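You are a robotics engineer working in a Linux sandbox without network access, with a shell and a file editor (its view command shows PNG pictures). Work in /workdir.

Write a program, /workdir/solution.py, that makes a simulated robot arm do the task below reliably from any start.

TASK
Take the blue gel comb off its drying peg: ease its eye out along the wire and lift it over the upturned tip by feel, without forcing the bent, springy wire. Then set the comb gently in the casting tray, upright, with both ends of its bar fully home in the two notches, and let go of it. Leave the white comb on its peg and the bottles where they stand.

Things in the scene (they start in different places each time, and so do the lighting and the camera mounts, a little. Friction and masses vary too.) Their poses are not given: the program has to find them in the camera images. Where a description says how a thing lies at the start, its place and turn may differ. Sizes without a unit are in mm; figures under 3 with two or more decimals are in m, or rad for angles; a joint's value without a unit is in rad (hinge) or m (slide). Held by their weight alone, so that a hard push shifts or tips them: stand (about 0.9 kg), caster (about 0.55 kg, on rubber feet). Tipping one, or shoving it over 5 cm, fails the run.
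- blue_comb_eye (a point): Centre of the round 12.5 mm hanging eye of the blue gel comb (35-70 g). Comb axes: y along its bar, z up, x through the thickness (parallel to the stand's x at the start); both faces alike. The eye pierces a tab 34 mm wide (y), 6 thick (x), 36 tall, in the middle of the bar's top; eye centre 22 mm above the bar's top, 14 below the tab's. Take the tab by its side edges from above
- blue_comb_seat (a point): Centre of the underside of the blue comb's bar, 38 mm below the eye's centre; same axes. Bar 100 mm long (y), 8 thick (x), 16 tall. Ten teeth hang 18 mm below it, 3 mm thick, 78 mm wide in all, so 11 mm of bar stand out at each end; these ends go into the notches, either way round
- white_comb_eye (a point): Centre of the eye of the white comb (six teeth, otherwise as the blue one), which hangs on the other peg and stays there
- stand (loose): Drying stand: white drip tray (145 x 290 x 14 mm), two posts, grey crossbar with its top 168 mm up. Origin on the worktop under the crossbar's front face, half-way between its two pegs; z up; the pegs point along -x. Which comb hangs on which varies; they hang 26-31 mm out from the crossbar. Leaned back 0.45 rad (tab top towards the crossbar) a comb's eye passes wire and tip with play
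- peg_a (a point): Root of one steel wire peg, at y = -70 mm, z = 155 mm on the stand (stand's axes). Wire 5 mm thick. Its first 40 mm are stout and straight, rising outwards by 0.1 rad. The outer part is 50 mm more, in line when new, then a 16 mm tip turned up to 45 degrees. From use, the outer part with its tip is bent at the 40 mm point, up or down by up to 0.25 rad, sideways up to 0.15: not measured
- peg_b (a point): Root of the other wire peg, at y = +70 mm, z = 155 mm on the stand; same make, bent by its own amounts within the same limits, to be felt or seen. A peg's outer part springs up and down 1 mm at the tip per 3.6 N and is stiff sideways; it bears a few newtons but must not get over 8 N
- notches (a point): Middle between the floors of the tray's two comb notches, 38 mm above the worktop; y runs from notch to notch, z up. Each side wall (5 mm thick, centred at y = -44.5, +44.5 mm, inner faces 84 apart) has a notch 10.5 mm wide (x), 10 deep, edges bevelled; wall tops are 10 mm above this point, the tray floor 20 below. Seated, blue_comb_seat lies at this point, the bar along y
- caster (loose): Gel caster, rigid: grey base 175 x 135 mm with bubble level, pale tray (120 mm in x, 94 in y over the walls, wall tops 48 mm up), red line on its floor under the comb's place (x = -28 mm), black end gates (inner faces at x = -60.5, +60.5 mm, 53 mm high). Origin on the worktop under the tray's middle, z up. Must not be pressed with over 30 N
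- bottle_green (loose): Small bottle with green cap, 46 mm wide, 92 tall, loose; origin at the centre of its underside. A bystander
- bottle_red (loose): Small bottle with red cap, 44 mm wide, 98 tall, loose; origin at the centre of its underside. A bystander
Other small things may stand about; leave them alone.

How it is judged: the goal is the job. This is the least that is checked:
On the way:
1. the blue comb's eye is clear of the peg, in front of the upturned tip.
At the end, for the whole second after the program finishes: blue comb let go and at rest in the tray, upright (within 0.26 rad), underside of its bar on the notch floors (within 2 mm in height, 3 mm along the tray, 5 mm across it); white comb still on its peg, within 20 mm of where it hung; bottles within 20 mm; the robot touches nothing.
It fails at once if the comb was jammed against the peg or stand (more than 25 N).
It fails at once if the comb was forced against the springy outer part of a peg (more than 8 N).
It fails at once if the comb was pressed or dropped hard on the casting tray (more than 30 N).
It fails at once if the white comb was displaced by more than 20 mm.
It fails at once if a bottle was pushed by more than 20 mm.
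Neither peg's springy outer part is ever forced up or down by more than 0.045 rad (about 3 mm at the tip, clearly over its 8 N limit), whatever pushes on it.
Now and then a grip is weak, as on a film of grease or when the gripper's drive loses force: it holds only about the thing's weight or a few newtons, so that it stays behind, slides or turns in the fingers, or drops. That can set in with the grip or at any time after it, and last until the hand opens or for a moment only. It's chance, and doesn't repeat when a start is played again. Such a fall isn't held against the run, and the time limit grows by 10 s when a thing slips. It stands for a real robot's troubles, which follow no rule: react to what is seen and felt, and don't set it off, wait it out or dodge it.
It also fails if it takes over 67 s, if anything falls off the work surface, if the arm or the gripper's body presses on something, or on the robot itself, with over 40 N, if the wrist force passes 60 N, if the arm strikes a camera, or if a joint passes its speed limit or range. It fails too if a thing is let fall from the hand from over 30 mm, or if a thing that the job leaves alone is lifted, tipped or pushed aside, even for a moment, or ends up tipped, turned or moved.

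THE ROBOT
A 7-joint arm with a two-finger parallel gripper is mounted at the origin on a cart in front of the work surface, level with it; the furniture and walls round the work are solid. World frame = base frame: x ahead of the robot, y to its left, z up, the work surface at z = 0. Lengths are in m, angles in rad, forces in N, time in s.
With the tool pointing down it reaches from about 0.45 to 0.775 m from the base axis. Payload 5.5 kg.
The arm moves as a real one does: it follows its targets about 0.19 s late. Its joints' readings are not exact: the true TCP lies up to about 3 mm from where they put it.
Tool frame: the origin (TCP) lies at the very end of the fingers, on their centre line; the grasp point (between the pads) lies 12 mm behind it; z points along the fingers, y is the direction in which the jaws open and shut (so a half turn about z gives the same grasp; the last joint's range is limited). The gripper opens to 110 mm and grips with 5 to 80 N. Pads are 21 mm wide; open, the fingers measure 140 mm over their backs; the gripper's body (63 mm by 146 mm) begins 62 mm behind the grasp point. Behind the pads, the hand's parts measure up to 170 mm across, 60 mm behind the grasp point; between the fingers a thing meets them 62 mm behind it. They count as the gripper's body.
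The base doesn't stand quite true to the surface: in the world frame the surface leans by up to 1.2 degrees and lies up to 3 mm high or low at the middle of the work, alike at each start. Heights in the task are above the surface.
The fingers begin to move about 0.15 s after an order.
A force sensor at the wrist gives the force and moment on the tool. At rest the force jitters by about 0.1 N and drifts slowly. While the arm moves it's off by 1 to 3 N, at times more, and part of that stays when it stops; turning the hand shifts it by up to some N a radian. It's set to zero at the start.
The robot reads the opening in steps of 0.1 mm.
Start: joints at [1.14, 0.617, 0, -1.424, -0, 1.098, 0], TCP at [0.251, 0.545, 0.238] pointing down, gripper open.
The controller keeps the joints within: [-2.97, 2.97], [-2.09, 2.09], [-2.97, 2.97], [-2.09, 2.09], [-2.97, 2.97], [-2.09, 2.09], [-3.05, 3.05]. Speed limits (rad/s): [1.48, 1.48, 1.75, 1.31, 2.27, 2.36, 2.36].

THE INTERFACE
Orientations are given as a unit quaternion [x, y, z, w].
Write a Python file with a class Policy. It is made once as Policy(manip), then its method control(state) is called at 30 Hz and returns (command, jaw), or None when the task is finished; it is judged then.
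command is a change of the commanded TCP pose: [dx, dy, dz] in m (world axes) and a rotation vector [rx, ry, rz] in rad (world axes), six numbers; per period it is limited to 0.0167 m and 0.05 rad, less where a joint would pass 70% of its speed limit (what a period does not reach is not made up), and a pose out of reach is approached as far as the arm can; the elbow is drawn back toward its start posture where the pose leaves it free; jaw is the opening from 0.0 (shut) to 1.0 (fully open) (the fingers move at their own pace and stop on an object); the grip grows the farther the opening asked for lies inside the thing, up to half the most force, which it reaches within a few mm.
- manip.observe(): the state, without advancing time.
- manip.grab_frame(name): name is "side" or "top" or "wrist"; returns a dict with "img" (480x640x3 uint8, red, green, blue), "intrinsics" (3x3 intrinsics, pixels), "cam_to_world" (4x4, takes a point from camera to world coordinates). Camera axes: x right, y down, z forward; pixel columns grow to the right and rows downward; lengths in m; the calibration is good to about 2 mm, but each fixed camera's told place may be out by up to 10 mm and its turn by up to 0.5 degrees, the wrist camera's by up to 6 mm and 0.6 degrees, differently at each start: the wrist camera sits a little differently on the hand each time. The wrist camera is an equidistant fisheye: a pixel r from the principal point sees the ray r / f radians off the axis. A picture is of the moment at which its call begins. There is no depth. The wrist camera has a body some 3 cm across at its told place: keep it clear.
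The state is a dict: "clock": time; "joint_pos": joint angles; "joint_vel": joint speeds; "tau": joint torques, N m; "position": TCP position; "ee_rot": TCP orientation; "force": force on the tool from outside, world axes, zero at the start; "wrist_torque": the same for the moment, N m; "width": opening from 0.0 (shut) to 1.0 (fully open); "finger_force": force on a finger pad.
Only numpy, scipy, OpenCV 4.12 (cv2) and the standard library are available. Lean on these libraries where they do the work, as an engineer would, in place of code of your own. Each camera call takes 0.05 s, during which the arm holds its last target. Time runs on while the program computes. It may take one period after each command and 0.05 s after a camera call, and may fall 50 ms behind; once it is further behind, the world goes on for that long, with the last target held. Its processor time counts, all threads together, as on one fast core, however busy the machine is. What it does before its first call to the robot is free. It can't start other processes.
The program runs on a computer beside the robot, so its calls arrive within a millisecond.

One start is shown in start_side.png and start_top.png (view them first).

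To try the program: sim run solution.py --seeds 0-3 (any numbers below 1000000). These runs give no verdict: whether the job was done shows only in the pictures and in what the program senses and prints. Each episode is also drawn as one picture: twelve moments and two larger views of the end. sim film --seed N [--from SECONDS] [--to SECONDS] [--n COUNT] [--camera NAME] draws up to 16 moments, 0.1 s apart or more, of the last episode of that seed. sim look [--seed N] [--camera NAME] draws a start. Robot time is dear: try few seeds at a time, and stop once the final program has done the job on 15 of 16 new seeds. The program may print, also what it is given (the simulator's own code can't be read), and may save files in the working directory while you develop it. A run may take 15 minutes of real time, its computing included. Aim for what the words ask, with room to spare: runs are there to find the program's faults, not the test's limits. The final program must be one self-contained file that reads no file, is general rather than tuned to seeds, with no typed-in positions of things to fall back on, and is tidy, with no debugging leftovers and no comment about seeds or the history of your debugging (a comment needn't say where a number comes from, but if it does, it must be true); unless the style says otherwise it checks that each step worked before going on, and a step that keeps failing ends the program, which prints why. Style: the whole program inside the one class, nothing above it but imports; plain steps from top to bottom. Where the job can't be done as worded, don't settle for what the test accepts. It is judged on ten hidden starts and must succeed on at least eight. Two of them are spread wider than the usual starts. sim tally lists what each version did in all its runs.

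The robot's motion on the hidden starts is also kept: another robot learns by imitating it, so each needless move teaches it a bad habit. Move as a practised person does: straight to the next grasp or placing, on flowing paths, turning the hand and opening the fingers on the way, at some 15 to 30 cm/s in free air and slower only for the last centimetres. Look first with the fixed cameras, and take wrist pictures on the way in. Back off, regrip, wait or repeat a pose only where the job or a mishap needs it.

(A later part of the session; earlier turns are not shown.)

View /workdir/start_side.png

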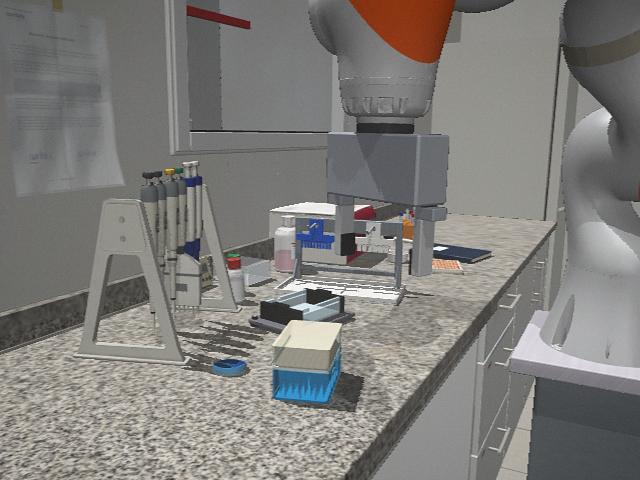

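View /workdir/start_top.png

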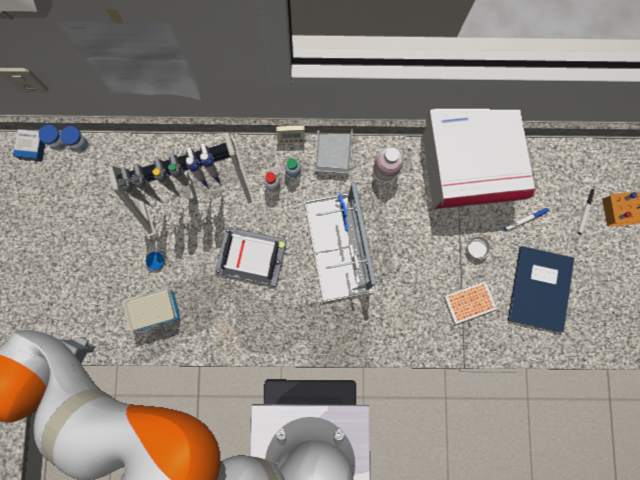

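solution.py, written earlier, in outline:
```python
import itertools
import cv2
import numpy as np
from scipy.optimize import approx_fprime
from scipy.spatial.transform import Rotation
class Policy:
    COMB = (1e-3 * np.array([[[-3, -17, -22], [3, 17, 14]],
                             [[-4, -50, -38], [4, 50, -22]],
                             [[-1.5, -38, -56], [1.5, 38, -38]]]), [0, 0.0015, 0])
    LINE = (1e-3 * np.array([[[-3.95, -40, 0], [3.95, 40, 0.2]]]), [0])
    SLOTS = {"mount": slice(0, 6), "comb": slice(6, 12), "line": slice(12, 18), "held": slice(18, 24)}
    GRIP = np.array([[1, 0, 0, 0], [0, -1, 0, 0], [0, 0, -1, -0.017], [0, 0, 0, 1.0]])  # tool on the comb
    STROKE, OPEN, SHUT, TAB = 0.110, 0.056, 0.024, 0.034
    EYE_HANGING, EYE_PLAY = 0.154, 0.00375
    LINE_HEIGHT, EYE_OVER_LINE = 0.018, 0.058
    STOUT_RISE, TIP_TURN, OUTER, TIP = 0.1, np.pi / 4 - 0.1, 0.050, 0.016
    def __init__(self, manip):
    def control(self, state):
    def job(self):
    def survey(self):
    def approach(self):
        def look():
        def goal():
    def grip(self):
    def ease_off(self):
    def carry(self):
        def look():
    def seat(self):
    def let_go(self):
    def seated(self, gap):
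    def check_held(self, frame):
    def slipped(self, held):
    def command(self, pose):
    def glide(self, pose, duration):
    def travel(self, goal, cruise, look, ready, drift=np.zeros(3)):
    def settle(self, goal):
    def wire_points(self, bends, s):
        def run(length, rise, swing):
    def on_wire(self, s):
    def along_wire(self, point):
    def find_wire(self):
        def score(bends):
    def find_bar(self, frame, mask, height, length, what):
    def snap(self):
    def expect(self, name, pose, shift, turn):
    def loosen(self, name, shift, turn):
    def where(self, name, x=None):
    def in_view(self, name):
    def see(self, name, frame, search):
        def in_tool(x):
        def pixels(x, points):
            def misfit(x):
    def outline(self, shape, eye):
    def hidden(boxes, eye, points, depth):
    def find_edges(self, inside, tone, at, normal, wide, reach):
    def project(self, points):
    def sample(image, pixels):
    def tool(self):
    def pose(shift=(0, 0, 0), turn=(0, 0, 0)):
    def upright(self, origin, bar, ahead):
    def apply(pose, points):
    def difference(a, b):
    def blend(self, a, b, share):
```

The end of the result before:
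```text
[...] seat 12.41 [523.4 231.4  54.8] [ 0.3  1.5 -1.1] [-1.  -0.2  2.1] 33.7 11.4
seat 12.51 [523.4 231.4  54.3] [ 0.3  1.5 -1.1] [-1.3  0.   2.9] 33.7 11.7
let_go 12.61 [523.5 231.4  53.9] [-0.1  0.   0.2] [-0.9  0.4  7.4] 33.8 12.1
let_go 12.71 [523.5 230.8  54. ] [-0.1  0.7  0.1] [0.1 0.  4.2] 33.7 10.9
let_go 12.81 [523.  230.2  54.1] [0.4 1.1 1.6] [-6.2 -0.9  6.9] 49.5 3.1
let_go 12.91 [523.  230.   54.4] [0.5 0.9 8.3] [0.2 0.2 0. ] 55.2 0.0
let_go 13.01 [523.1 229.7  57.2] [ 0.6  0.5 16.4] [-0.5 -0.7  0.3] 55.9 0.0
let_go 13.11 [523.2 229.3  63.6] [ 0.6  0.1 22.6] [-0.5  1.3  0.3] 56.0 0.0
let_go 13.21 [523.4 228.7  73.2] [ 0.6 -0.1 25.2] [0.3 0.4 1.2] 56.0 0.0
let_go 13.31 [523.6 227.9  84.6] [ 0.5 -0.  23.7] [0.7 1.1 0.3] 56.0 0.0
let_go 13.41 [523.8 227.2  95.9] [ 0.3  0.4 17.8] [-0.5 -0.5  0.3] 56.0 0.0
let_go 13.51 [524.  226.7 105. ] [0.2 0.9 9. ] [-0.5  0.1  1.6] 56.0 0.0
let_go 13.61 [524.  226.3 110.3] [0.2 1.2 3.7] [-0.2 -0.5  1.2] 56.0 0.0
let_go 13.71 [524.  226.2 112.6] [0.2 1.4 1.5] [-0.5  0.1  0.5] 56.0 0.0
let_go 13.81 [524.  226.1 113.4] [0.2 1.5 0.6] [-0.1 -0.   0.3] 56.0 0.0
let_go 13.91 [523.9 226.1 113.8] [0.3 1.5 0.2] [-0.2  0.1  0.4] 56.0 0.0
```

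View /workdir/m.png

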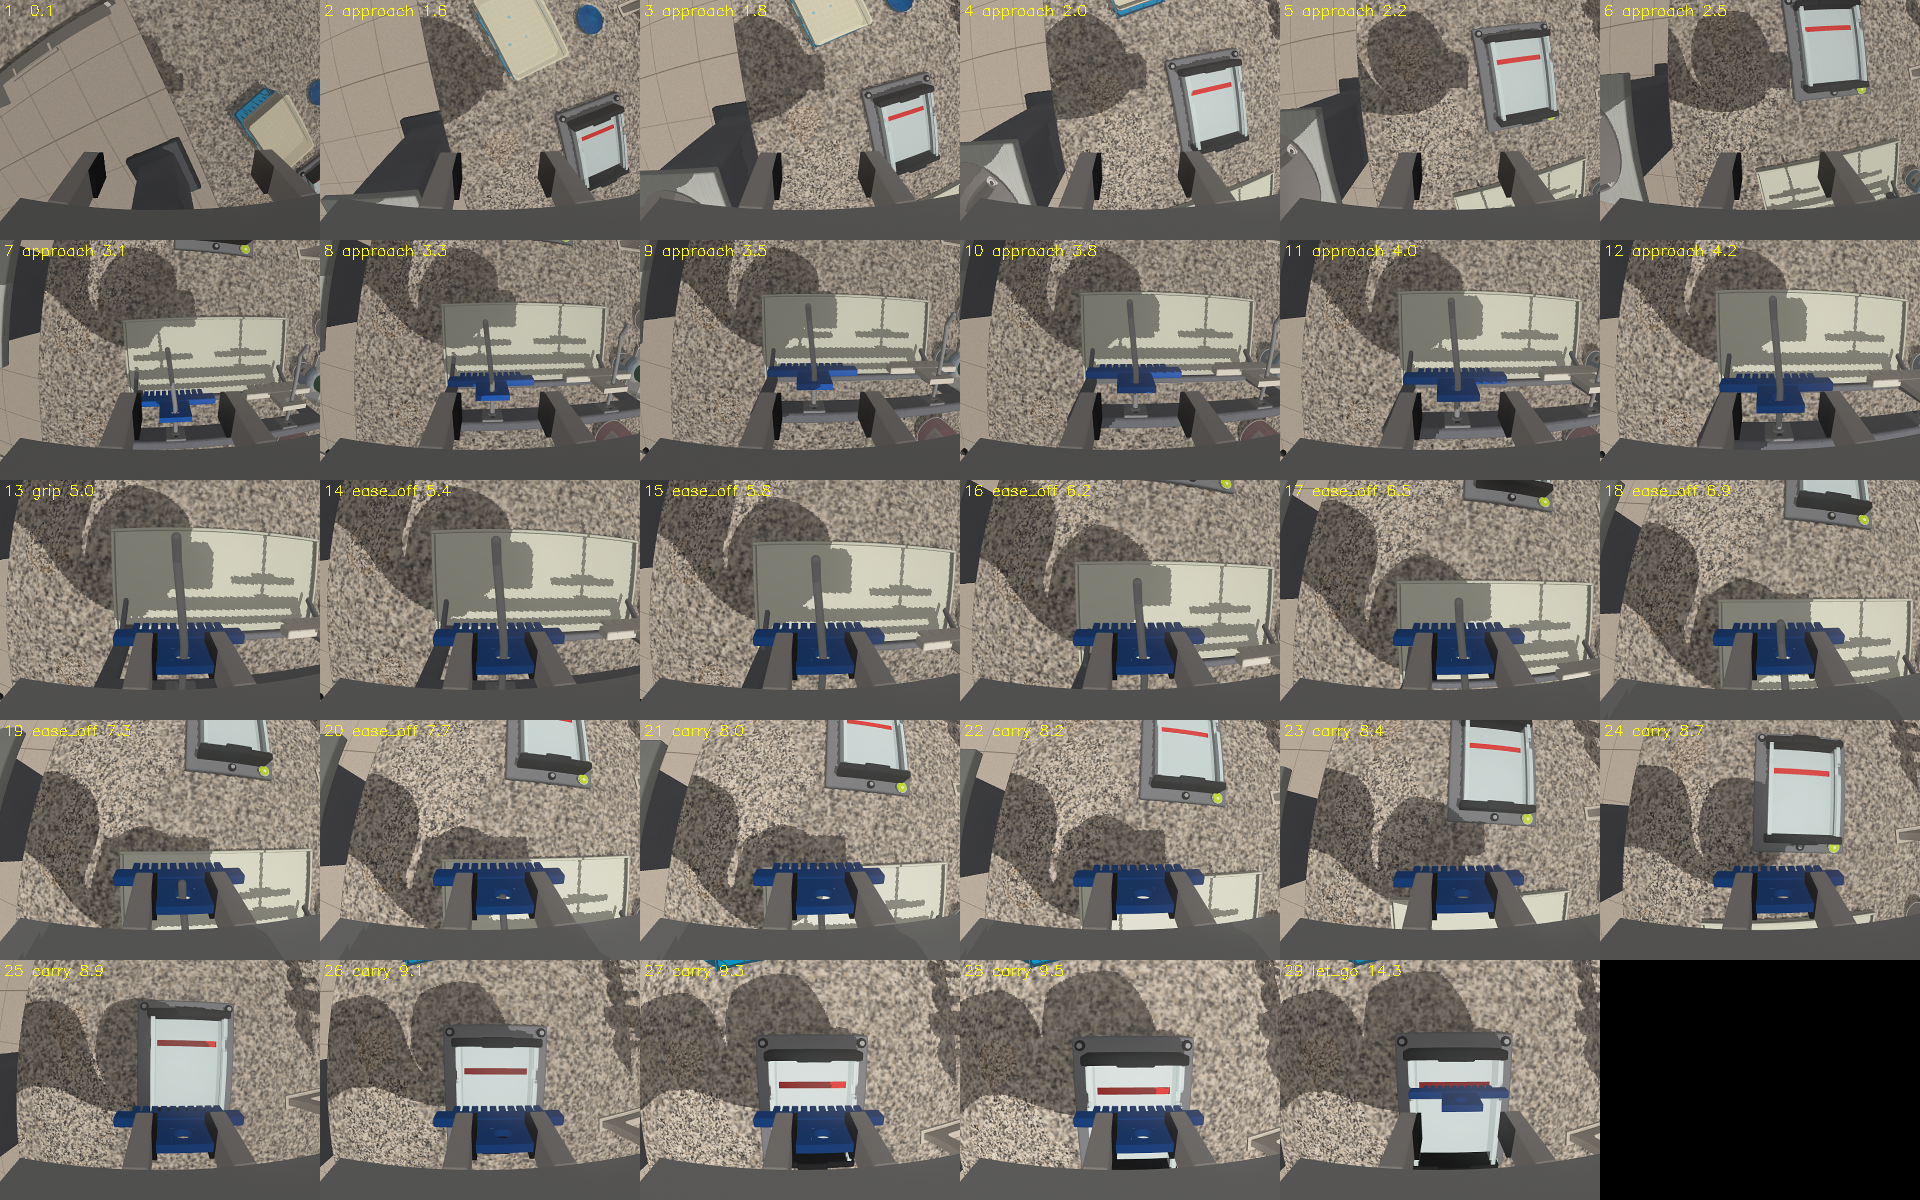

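```bash
cd /workdir; cat > rp.py <<'E'
import pickle,sys,cv2,numpy as np
from solution import Policy
np.set_printoptions(precision=3,suppress=True,linewidth=200)
D=pickle.load(open(sys.argv[1],'rb'));F=D['frames']
class M:
    i=0
    def observe(s): return F[s.i][2]
    def grab_frame(s,n): s.i+=1;return F[s.i-1][3]
out=[]
class P(Policy):
    def find_edges(s,inside,tone,at,normal,wide,reach):
        e,f=super().find_edges(inside,tone,at,normal,wide,reach)
        if s.draw:
            c=np.int32(at.mean(0))-[70,40];im=cv2.resize(cv2.getRectSubPix(F[s.manip.i-1][3]['img'],(141,81),(c[0]+70.,c[1]+40.))[:,:,::-1],None,fx=4,fy=4)
            for u in at: cv2.circle(im,tuple(np.int32((u-c+.5)*4)),1,(255,0,0),-1)
            for u in e[f]: cv2.circle(im,tuple(np.int32((u-c+.5)*4)),2,(0,255,0),-1)
            out.append(im)
        return e,f
p=P(M());p.draw=0;p.state=F[0][2];p.survey();p.draw=1
print(p.where('line')[:3,3])
for k in range(3):
    print(p.see('line',p.snap(),40),p.where('line')[:3,3],np.sqrt(np.diag(p.cov))[12:18]*1000)
cv2.imwrite('m.png',np.vstack([np.hstack(out[k:k+3]) for k in range(0,len(out),3)]))
E
python3 rp.py d/r13932103.pkl
```

View /workdir/m.png

```text
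[0.514 0.248 0.018]
True [0.532 0.235 0.019] [ 2.096  2.638  4.058 14.79  14.347 10.804]
True [0.533 0.233 0.017] [ 0.973  1.43   1.723 13.62  13.603  8.327]
True [0.532 0.232 0.018] [ 0.9    1.38   1.406 11.037 13.429  6.191]
```

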